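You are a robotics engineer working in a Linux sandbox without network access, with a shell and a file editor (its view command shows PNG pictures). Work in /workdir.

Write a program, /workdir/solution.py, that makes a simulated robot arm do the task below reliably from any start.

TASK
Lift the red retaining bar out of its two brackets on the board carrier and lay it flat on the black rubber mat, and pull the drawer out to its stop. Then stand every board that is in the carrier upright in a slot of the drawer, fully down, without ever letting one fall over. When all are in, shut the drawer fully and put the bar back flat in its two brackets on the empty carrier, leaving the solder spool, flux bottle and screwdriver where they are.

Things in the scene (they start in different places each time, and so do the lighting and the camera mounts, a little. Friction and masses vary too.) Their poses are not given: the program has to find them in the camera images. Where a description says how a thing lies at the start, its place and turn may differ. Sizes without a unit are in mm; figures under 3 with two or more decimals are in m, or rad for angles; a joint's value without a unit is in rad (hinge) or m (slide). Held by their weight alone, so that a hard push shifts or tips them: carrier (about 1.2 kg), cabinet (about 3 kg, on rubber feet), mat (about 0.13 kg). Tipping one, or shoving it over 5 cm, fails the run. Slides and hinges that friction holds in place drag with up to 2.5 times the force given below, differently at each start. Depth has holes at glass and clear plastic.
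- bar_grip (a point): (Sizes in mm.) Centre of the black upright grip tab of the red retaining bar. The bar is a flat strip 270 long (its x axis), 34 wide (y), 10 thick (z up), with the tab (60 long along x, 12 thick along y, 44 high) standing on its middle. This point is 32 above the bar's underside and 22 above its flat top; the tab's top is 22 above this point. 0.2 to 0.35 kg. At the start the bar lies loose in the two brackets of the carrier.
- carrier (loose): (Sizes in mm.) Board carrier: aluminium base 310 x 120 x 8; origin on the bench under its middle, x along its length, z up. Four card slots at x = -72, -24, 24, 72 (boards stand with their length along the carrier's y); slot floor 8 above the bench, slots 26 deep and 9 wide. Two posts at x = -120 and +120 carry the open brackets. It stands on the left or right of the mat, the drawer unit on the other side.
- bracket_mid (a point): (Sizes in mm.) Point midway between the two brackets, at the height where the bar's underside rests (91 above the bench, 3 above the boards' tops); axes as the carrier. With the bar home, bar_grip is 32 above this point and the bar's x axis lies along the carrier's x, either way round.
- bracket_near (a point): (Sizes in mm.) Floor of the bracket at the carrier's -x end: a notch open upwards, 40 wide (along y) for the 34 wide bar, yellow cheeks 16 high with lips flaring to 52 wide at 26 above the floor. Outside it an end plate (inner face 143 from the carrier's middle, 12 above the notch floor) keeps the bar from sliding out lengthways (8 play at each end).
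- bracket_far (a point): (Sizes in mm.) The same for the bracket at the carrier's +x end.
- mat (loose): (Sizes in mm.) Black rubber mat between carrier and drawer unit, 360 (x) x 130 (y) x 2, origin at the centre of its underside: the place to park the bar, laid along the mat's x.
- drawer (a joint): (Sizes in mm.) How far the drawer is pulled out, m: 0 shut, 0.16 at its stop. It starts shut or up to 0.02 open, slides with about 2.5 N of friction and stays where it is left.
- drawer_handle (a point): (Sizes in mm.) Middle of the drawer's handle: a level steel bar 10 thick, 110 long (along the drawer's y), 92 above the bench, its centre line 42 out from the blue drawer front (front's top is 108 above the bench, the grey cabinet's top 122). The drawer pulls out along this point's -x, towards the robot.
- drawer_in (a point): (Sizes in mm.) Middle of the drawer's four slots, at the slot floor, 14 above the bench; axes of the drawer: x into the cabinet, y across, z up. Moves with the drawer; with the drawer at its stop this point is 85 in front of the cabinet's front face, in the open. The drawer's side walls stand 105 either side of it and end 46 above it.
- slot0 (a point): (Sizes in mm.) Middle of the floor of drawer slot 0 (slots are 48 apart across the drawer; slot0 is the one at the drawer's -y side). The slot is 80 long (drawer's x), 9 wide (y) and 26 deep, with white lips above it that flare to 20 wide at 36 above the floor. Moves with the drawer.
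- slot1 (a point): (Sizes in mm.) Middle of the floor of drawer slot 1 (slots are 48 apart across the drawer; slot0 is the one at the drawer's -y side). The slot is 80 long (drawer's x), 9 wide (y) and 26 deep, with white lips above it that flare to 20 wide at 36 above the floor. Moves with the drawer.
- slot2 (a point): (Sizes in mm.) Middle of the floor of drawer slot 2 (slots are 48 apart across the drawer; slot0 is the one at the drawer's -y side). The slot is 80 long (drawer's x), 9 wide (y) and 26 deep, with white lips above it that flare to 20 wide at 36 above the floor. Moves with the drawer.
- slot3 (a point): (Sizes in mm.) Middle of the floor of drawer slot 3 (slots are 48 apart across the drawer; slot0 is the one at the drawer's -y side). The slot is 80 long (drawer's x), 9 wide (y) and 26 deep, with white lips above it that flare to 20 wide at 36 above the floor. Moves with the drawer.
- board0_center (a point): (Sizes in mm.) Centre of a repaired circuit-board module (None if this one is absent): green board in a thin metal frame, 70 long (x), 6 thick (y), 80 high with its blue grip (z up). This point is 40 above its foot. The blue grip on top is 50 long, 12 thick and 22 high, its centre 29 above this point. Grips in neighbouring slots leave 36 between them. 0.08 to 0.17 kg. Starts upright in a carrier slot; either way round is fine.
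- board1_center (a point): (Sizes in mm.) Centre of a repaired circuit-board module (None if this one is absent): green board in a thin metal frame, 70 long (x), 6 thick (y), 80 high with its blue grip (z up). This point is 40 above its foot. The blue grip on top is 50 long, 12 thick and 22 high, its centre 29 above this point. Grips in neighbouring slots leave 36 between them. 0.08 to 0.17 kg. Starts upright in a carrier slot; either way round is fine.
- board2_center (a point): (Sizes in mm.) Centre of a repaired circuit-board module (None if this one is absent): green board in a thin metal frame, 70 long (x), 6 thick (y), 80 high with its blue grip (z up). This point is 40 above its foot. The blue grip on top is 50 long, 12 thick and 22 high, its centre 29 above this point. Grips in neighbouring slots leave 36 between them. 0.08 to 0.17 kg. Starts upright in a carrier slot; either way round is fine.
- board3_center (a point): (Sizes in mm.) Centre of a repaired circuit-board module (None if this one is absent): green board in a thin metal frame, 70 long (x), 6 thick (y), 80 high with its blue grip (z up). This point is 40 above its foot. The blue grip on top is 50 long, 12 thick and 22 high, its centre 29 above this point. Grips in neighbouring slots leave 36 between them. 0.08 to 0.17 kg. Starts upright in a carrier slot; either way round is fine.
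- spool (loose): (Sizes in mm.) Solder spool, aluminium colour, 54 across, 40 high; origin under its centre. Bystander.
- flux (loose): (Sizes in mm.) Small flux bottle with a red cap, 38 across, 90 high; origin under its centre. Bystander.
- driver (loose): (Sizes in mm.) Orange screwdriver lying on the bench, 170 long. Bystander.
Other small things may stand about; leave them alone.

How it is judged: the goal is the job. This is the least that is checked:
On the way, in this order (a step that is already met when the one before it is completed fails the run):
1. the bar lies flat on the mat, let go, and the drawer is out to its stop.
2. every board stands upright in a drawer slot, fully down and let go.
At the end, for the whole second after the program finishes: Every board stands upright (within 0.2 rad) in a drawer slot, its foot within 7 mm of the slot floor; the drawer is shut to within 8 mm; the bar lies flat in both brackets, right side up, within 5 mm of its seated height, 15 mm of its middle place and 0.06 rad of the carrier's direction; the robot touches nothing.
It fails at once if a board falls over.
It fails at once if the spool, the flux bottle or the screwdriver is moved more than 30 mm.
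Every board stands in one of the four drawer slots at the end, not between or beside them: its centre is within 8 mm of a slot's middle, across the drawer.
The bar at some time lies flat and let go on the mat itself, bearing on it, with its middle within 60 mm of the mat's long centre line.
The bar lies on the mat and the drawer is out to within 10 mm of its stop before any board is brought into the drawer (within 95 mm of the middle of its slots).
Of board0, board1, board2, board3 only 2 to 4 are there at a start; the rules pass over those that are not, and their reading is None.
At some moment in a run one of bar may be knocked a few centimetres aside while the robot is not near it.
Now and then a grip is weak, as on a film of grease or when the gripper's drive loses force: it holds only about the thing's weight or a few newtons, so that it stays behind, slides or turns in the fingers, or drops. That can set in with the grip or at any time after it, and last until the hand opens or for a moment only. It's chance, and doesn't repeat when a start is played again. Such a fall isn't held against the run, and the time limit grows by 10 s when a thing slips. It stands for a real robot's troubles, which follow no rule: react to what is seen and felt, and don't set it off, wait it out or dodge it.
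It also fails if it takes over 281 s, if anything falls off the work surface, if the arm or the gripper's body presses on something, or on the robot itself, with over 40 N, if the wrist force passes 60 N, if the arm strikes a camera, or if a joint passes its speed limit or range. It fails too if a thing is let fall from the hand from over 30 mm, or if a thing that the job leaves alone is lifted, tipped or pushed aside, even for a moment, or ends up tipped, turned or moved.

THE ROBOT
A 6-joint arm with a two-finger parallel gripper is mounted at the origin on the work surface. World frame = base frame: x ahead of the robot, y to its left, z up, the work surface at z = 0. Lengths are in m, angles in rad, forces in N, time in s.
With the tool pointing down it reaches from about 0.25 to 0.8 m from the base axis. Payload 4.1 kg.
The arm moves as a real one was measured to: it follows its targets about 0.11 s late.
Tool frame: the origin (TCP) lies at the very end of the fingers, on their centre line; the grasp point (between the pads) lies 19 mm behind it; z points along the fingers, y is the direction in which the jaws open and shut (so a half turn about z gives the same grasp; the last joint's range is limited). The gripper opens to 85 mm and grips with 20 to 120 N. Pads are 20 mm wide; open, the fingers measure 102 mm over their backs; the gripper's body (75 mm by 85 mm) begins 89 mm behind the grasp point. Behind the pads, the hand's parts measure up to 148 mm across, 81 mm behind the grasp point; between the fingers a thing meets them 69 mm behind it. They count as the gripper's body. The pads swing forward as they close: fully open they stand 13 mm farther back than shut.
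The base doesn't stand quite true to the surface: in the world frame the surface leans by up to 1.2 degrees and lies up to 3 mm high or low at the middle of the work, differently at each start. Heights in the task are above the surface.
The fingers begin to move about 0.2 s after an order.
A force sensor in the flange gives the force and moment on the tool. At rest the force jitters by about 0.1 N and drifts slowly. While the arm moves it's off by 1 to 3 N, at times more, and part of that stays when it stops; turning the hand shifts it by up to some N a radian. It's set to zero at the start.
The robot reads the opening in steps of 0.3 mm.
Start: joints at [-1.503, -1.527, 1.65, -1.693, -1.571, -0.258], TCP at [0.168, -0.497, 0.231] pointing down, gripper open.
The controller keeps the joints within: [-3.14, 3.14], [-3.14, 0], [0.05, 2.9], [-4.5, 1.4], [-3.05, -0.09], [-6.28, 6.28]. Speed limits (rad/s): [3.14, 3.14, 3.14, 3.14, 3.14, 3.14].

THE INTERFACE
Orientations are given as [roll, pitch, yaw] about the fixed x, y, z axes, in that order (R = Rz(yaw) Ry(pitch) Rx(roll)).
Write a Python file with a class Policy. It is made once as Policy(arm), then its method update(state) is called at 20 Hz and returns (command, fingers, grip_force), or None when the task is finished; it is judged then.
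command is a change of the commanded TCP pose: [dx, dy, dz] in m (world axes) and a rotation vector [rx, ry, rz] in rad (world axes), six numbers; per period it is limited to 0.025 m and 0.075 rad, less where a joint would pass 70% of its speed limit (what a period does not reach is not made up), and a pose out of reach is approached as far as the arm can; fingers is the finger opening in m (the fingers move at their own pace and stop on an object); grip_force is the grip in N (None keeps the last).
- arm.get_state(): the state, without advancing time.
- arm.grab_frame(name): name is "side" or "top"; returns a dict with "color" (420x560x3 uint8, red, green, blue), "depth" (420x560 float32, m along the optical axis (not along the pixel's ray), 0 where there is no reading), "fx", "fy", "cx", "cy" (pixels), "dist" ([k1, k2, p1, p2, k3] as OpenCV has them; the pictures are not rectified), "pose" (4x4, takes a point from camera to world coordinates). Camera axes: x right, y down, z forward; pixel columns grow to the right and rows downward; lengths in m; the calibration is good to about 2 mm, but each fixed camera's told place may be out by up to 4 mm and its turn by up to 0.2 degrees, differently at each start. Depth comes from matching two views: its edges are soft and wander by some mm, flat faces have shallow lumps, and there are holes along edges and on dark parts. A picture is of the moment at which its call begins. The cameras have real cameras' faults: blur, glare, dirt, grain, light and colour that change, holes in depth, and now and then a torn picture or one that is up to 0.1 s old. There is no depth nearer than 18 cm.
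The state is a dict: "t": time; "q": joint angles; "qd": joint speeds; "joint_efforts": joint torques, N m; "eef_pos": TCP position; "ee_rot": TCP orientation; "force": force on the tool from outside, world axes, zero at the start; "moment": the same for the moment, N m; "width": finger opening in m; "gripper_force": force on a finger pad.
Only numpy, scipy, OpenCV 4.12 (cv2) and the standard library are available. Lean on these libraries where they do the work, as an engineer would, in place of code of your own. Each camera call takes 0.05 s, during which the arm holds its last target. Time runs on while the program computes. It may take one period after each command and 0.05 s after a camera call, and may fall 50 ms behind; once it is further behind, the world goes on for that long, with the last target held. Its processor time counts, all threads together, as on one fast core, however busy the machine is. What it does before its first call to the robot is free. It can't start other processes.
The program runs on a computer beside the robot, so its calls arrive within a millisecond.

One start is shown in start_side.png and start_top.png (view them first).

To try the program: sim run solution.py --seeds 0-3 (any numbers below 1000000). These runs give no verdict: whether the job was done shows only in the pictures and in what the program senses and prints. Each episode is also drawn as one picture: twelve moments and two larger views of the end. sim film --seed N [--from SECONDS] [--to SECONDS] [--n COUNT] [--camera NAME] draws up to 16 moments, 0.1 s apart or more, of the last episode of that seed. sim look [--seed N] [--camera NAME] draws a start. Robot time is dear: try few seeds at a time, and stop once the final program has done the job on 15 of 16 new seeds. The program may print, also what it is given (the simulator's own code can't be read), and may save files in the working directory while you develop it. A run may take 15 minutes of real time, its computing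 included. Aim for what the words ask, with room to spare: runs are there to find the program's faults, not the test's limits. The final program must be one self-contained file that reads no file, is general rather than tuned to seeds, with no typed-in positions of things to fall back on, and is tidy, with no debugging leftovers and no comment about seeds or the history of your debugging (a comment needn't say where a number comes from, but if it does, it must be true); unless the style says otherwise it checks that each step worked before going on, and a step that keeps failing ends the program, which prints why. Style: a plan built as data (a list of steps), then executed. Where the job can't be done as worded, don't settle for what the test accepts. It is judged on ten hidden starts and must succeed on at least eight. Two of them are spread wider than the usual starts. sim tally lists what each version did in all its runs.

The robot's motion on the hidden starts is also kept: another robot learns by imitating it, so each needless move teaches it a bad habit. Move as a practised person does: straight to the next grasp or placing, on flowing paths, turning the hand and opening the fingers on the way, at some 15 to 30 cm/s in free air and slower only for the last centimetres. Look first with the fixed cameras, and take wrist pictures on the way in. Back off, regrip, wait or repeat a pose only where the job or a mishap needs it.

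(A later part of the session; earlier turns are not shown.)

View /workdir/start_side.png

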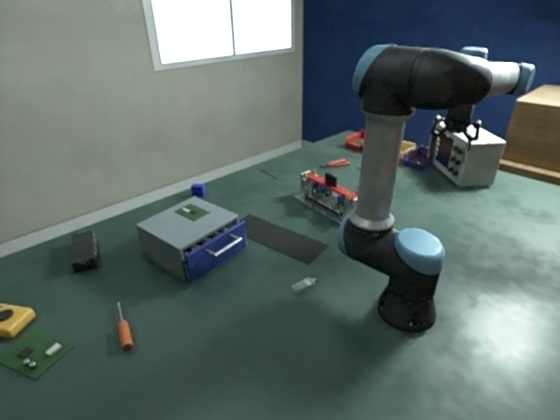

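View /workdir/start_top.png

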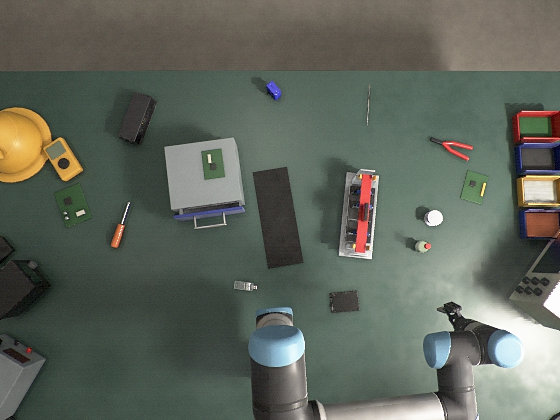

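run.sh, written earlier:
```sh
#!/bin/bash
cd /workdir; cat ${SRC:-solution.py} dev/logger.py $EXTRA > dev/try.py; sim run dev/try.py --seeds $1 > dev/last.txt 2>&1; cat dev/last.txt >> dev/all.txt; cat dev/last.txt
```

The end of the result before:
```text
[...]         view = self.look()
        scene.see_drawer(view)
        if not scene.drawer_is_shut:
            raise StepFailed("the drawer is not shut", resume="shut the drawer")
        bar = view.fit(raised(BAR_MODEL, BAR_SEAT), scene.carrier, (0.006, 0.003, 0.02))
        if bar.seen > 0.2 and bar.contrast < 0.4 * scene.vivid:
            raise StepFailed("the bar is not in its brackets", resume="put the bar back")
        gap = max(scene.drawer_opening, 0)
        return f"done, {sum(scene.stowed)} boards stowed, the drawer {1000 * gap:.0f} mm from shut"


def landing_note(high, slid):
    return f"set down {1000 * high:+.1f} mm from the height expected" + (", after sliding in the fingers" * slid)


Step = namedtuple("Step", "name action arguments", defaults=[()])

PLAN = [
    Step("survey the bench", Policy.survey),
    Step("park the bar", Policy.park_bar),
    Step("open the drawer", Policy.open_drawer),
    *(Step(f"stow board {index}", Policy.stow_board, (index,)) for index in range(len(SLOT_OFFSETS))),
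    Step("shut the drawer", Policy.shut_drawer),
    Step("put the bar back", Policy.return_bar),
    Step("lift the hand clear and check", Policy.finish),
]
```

```bash
cd /workdir && sim film --seed 2004 --from 51.6 --to 54.8 --n 12 --camera top; sim tally | tail -8; cat dev/run.sh; cat dev/logger.py
```

```text
picture: /workdir/pics/part_5_2004.png
version 8, dev/try.py: 1 runs, on seeds 8; peak wrist force 18 N, highest fall 0 mm, largest shift of a thing to be left alone 0 mm
version 9, dev/try.py: 1 runs, on seeds 3; peak wrist force 20 N, highest fall 13 mm, largest shift of a thing to be left alone 0 mm
version 10, dev/try.py: 1 runs, on seeds 7; peak wrist force 17 N, highest fall 0 mm, largest shift of a thing to be left alone 0 mm
version 11, dev/try.py: 4 runs, on seeds 12-15; peak wrist force 24 N, highest fall 0 mm, largest shift of a thing to be left alone 0 mm
version 12, dev/grab.py: 36 runs, on seeds 100-135; peak wrist force 0 N, highest fall 0 mm, largest shift of a thing to be left alone 0 mm
version 13, dev/try.py: 4 runs, on seeds 118,120,126-127; peak wrist force 26 N, highest fall 0 mm, largest shift of a thing to be left alone 0 mm
version 14, dev/try.py: 1 runs, on seeds 10; peak wrist force 18 N, highest fall 118 mm, largest shift of a thing to be left alone 0 mm
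version 15, solution.py as it stands: 8 runs, on seeds 2000-2007; peak wrist force 25 N, highest fall 0 mm, largest shift of a thing to be left alone 0 mm
#!/bin/bash
cd /workdir; cat ${SRC:-solution.py} dev/logger.py $EXTRA > dev/try.py; sim run dev/try.py --seeds $1 > dev/last.txt 2>&1; cat dev/last.txt >> dev/all.txt; cat dev/last.txt


import os as _os, pickle as _pickle, time as _time
_Inner = Policy
_now = [0]
def dbg(*a):
    print('%.2f' % _now[0], *[np.round(x * 1000, 1).tolist() if isinstance(x, np.ndarray) else round(float(x), 2) if isinstance(x, (float, np.floating)) else x for x in a])
class _Arm:
    def __init__(s, arm, frames): s.arm, s.frames = arm, frames
    def get_state(s): return s.arm.get_state()
    def grab_frame(s, n):
        t = s.arm.get_state(); f = s.arm.grab_frame(n); s.frames.append((t, n, f)); return f
class Policy(_Inner):
    def __init__(s, arm):
        s._frames = []
        s._name = '/workdir/logs/%d' % _time.time_ns()
        super().__init__(_Arm(arm, s._frames))
        s._f = open(s._name + '.pkl', 'wb'); print('log', s._name)
    def update(s, st):
        _now[0] = st['t']
        r = super().update(st)
        h = s.hand
        _pickle.dump((st, h and h.position.copy(), h and h.target.copy(), r, s._save()), s._f); s._f.flush(); s._frames.clear()
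        return r
    def _save(s):
        if not s._frames: return None
        n = '%s_%06.2f.fr' % (s._name, _now[0]); _pickle.dump(s._frames, open(n, 'wb')); return n
```

View /workdir/pics/part_5_2004.png

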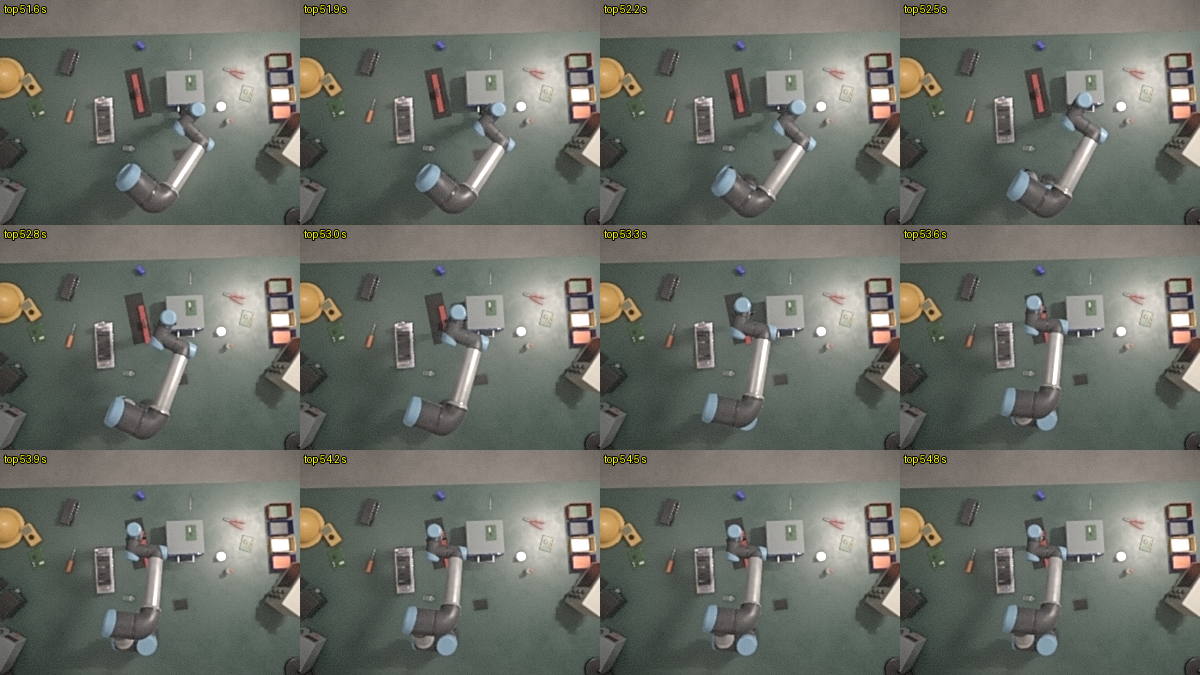

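```bash
cd /workdir && sim film --seed 2004 --from 52.4 --to 54.6 --n 6 --camera side; ls dev logs | head -80; cat dev/t10.py
```

View /workdir/start_side.png

```text
picture: /workdir/pics/part_6_2004.png
dev:
a.png
all.txt
all_side.png
all_top.png
b.png
brief.sh
c.png
common.py
ctl.py
f1.txt
grab.py
grab.txt
inject.py
inject2.py
last.txt
lg.py
logger.py
o.png
o2.png
plot.py
run.sh
t1.py
t10.py
t10b.txt
t2.py
t3.py
t4.py
t5.py
t6.py
t7.py
t8.py
t9.py
try.py
v1.py
v2.py
v3.py
v4.py
v_dbg.py
vis.py

logs:
1799218644927602198.pkl
1799218644927602198_000.00.fr
1799218644927602198_002.66.fr
1799218644927602198_006.61.fr
1799218644927602198_009.86.fr
1799218644927602198_012.03.fr
1799218644927602198_015.59.fr
1799218644927602198_020.44.fr
1799218644927602198_023.74.fr
1799218644927602198_028.74.fr
1799218644927602198_032.19.fr
1799218644927602198_037.29.fr
1799218644927602198_040.54.fr
1799218644927602198_047.74.fr
1799218645093380764.pkl
1799218645093380764_000.00.fr
1799218645093380764_002.69.fr
1799218645093380764_006.84.fr
1799218645093380764_009.54.fr
1799218645093380764_011.51.fr
1799218645093380764_014.61.fr
1799218645093380764_019.01.fr
1799218645093380764_021.91.fr
1799218645093380764_026.41.fr
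1799218645093380764_029.46.fr
1799218645093380764_034.11.fr
1799218645093380764_037.31.fr
1799218645093380764_042.11.fr
1799218645093380764_045.41.fr
1799218645093380764_047.56.fr
1799218645093380764_054.17.fr
1799218756670139477.pkl
1799218756670139477_000.00.fr
1799218756670139477_002.57.fr
1799218756670139477_007.12.fr
1799218756670139477_009.97.fr
1799218756670139477_011.97.fr
1799218756670139477_015.52.fr
import sys,re; sys.path.insert(0,'/workdir')
from common import *; import solution as S
S.dbg=lambda *a:0
txt=open('dev/grab.txt').read(); items=re.findall(r'seed (\d+): ran.*?(/workdir/data/g\d+.pkl)',txt,re.S)
def draw(im,cam,model,pose,K,col):
    P=np.c_[pose[:2]+model[:,:2]@S.axes(pose[2]),model[:,2],np.ones(len(model))]@cam.projection.T
    for u,v in (P[:,:2]/P[:,2:])[::2]: cv2.circle(im,(int((u+.5)*K),int((v+.5)*K)),0,col,-1)
ims=[]; np.set_printoptions(suppress=True,linewidth=200)
for seed,n in items:
    st,fr=pickle.load(open(n,'rb')); cam=S.Camera(fr['top'][0]); v=S.View(cam,fr['top'])
    im=cv2.remap(fr['top'][0]['color'][:,:,::-1].copy(),*cam.maps,1)
    try:
        sc=S.Scene(v); M=[(S.raised(S.BAR_MODEL,S.BAR_SEAT),sc.bar),(S.CARRIER_MODEL,sc.carrier),(S.CABINET_MODEL,sc.cabinet),(S.HANDLE_MODEL,sc.handle),(S.MAT_MODEL,sc.mat)]
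        print(seed,np.round([v.measure(*m).contrast for m in M],2),'bar',(S.relative(sc.carrier,sc.bar)*1000).round(1),'han',(S.relative(sc.cabinet,sc.handle)*1000).round(1),sc.carrier.round(2),sc.cabinet.round(2),sc.mat.round(2))
        for m in M: draw(im,cam,*m,1,(255,0,255))
    except S.StepFailed as e: print(seed,e)
    im=im[90:290,100:420]; cv2.putText(im,seed,(2,14),0,.5,(0,255,255)); ims.append(im)
cv2.imwrite('dev/o.png',np.vstack([np.hstack(ims[i:i+6]) for i in range(0,36,6)]))
```

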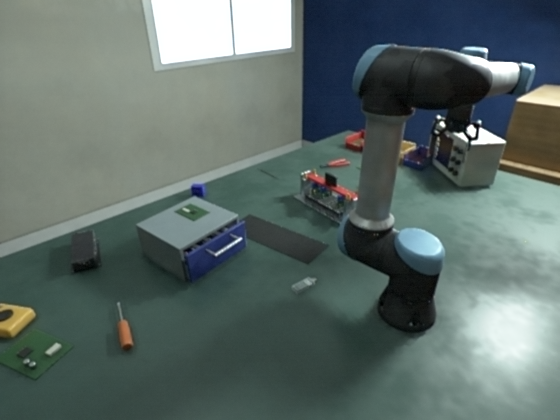

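View /workdir/pics/part_6_2004.png

View /workdir/dev/all_side.png

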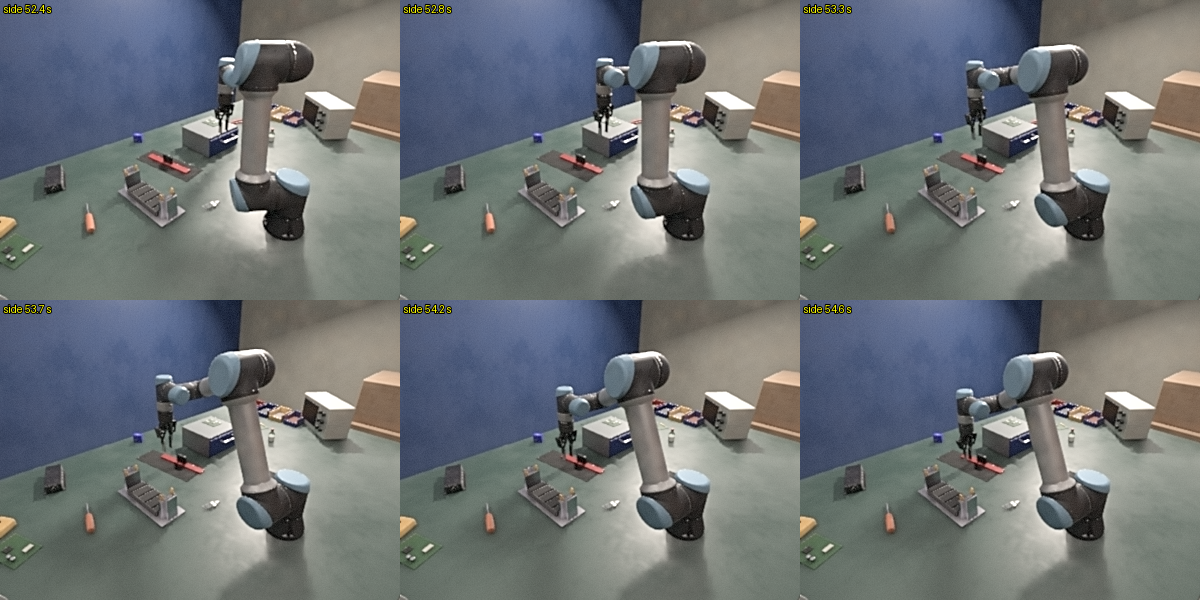

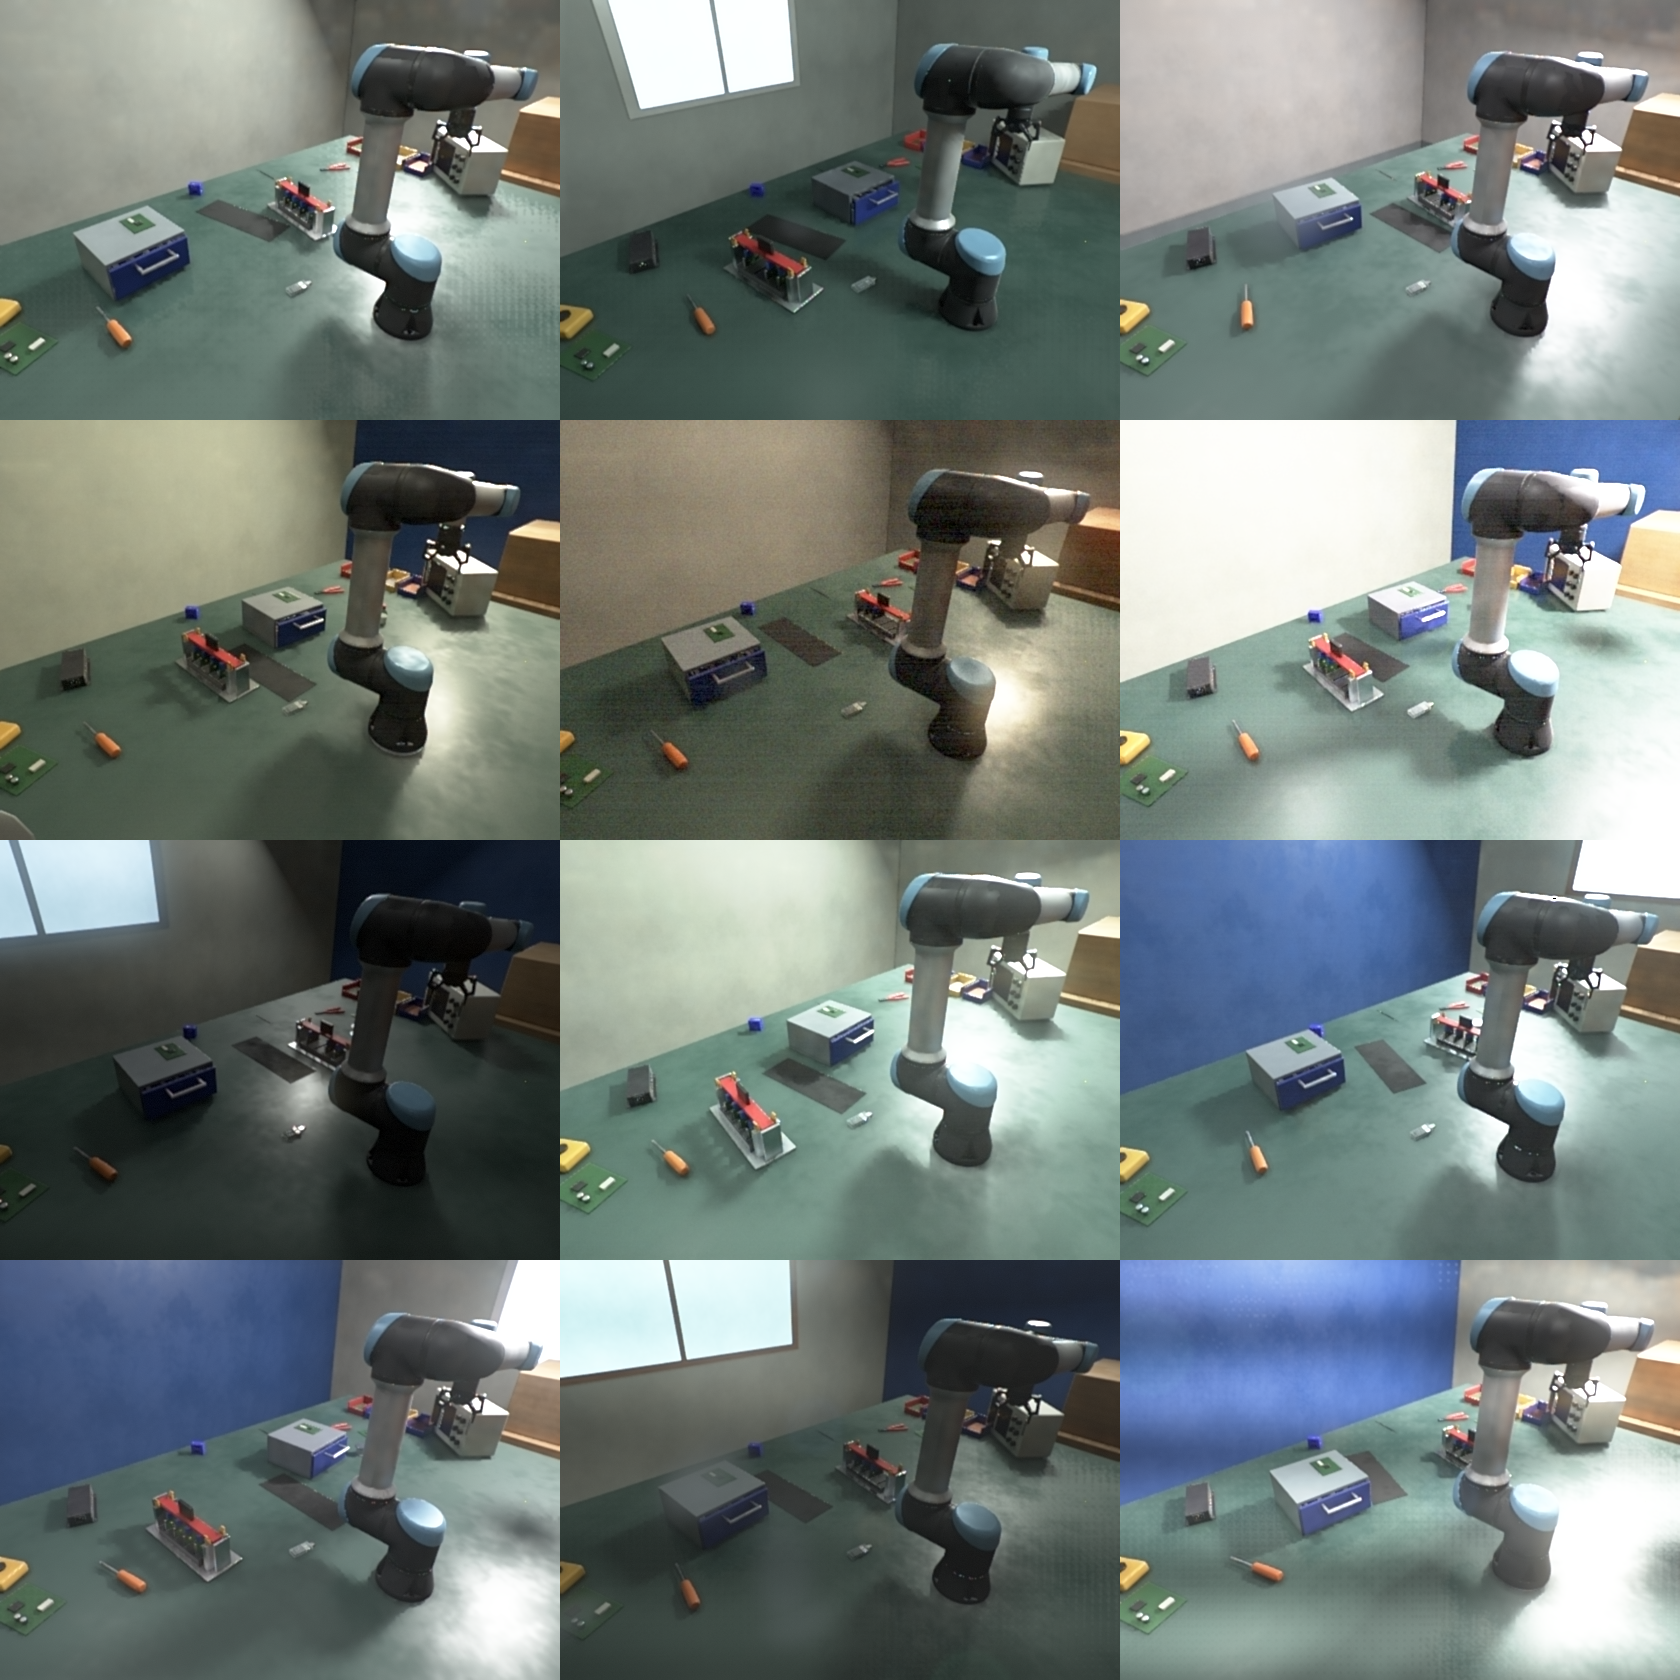

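```bash
cd /workdir && cat > dev/t11.py <<'E'
import sys,glob,pickle; sys.path.insert(0,'/workdir')
import numpy as np, solution as S
for p in sorted(glob.glob('logs/*.pkl')):
    frs=sorted(glob.glob(p[:-4]+'_*.fr'))
    if len(frs)<6: continue
    out=[];sc=None
    for f in frs:
        try: L=[x for x in pickle.load(open(f,'rb')) if x[1]=='top']
        except Exception: continue
        if not L: continue
        if sc is None:
            cam=S.Camera(L[0][2])
            try: sc=S.Scene(S.View(cam,[x[2] for x in L]))
            except Exception: break
            sc.bar,sc.bar_height=sc.mat.copy(),0.002; last=None; continue
        v=S.View(cam,[x[2] for x in L])
        if sc.see_bar(v):
            t=L[0][0]['t']
            if last is not None and np.linalg.norm(sc.bar[:2]-last[1][:2])>0.012: out.append('%.0f-%.0f s: %s'%(last[0],t,(S.relative(last[1],sc.bar)*1000).round()))
            if last is None and np.linalg.norm(sc.bar[:2]-sc.mat[:2])>0.026: out.append('before %.0f s: %s'%(t,(S.relative(sc.mat,sc.bar)*1000).round()))
            last=(t,sc.bar.copy())
    print(p[-10:-4],frs[-1][-9:-3],out)
E
python3 dev/t11.py; cat dev/f1.txt | grep -v -E 'none there|printed|drawn|survey' | head -80
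```

```text
602198 047.74 []
380764 054.17 ['10-12 s: [-45.  51.]']
139477 038.83 []
877001 046.42 []
880780 067.67 ['54-61 s: [ -83. -101.]']
seed 2000: ran (39.98 s, 0.33 s of it while the program computed)
  peaks (forces smoothed over 0.04 s; joint_speed as a share of its limit): {'wrist_N': 23.96, 'joint_speed': 0.29}
    park the bar: set down -0.2 mm from the height expected
    open the drawer: out by 161 mm
    stow board 2: in drawer slot 3, set down -0.6 mm from the height expected
    stow board 3: in drawer slot 2, set down -0.6 mm from the height expected
    shut the drawer: shut; the bar has been knocked 53 mm
    put the bar back: set down +0.4 mm from the height expected
    lift the hand clear and check: done, 2 boards stowed, the drawer 0 mm from shut
seed 2001: ran (50.0 s, 0.5 s of it while the program computed)
  peaks (forces smoothed over 0.04 s; joint_speed as a share of its limit): {'wrist_N': 16.24, 'joint_speed': 0.26}
    park the bar: set down -0.2 mm from the height expected
    open the drawer: out by 161 mm
    stow board 0: in drawer slot 3, set down -0.1 mm from the height expected
    stow board 1: in drawer slot 2, set down -0.2 mm from the height expected
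    stow board 2: in drawer slot 1, set down -0.2 mm from the height expected
    shut the drawer: shut
    put the bar back: trying again, because the bar slid in the fingers
    put the bar back: set down +0.4 mm from the height expected
    lift the hand clear and check: done, 3 boards stowed, the drawer 0 mm from shut
seed 2002: ran (52.78 s, 0.38 s of it while the program computed)
  peaks (forces smoothed over 0.04 s; joint_speed as a share of its limit): {'wrist_N': 24.74, 'joint_speed': 0.27}
    park the bar: set down -0.0 mm from the height expected
    open the drawer: out by 161 mm
    stow board 0: in drawer slot 3, set down -0.1 mm from the height expected
    stow board 1: in drawer slot 2, set down -0.1 mm from the height expected
    stow board 2: in drawer slot 1, set down -0.2 mm from the height expected
    stow board 3: in drawer slot 0, set down -0.2 mm from the height expected
    shut the drawer: shut
    put the bar back: set down +0.2 mm from the height expected
    lift the hand clear and check: done, 4 boards stowed, the drawer 0 mm from shut
seed 2003: ran (44.04 s, 0.34 s of it while the program computed)
  peaks (forces smoothed over 0.04 s; joint_speed as a share of its limit): {'wrist_N': 22.12, 'joint_speed': 0.27}
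    park the bar: set down +1.1 mm from the height expected
    open the drawer: out by 161 mm
    stow board 0: trying again, because the board slid in the fingers
    stow board 0: in drawer slot 3, set down +1.3 mm from the height expected
    stow board 3: in drawer slot 2, set down +1.3 mm from the height expected
    shut the drawer: shut
    put the bar back: set down +3.1 mm from the height expected
    lift the hand clear and check: done, 2 boards stowed, the drawer 0 mm from shut
seed 2004: ran (69.28 s, 2.28 s of it while the program computed)
  peaks (forces smoothed over 0.04 s; joint_speed as a share of its limit): {'wrist_N': 17.34, 'joint_speed': 0.28}
    park the bar: set down +0.2 mm from the height expected
    open the drawer: out by 160 mm
    stow board 0: in drawer slot 3, set down +0.7 mm from the height expected
    stow board 1: in drawer slot 2, set down +0.8 mm from the height expected
    stow board 2: in drawer slot 1, set down +0.9 mm from the height expected
    stow board 3: in drawer slot 0, set down +0.9 mm from the height expected
    shut the drawer: shut
    put the bar back: trying again, because the fingers missed the bar
    put the bar back: trying again, because the bar slid in the fingers
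    put the bar back: set down -0.2 mm from the height expected
    lift the hand clear and check: done, 4 boards stowed, the drawer 0 mm from shut
seed 2005: ran (47.9 s, 1.25 s of it while the program computed)
  peaks (forces smoothed over 0.04 s; joint_speed as a share of its limit): {'wrist_N': 18.55, 'joint_speed': 0.26}
    park the bar: set down -0.2 mm from the height expected
    open the drawer: out by 162 mm
    stow board 0: in drawer slot 0, set down -0.3 mm from the height expected
    stow board 2: in drawer slot 1, set down -0.7 mm from the height expected
    stow board 3: in drawer slot 2, set down -6.7 mm from the height expected
    shut the drawer: shut
    put the bar back: set down +0.5 mm from the height expected
    lift the hand clear and check: done, 3 boards stowed, the drawer 0 mm from shut
seed 2006: ran (47.81 s, 0.41 s of it while the program computed)
  peaks (forces smoothed over 0.04 s; joint_speed as a share of its limit): {'wrist_N': 20.48, 'joint_speed': 0.27}
    park the bar: set down +0.4 mm from the height expected
    open the drawer: out by 160 mm
    stow board 0: in drawer slot 0, set down +0.4 mm from the height expected
    stow board 1: in drawer slot 1, set down +0.8 mm from the height expected
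    stow board 2: in drawer slot 2, set down +1.2 mm from the height expected
    shut the drawer: shut; the bar has been knocked 83 mm
    put the bar back: trying again, because the bar slid in the fingers
    put the bar back: set down +0.3 mm from the height expected
    lift the hand clear and check: done, 3 boards stowed, the drawer 0 mm from shut
seed 2007: ran (53.38 s, 0.48 s of it while the program computed)
  peaks (forces smoothed over 0.04 s; joint_speed as a share of its limit): {'wrist_N': 14.98, 'joint_speed': 0.48}
    park the bar: set down -0.6 mm from the height expected
    open the drawer: out by 161 mm
    stow board 1: in drawer slot 3, set down -0.8 mm from the height expected
```

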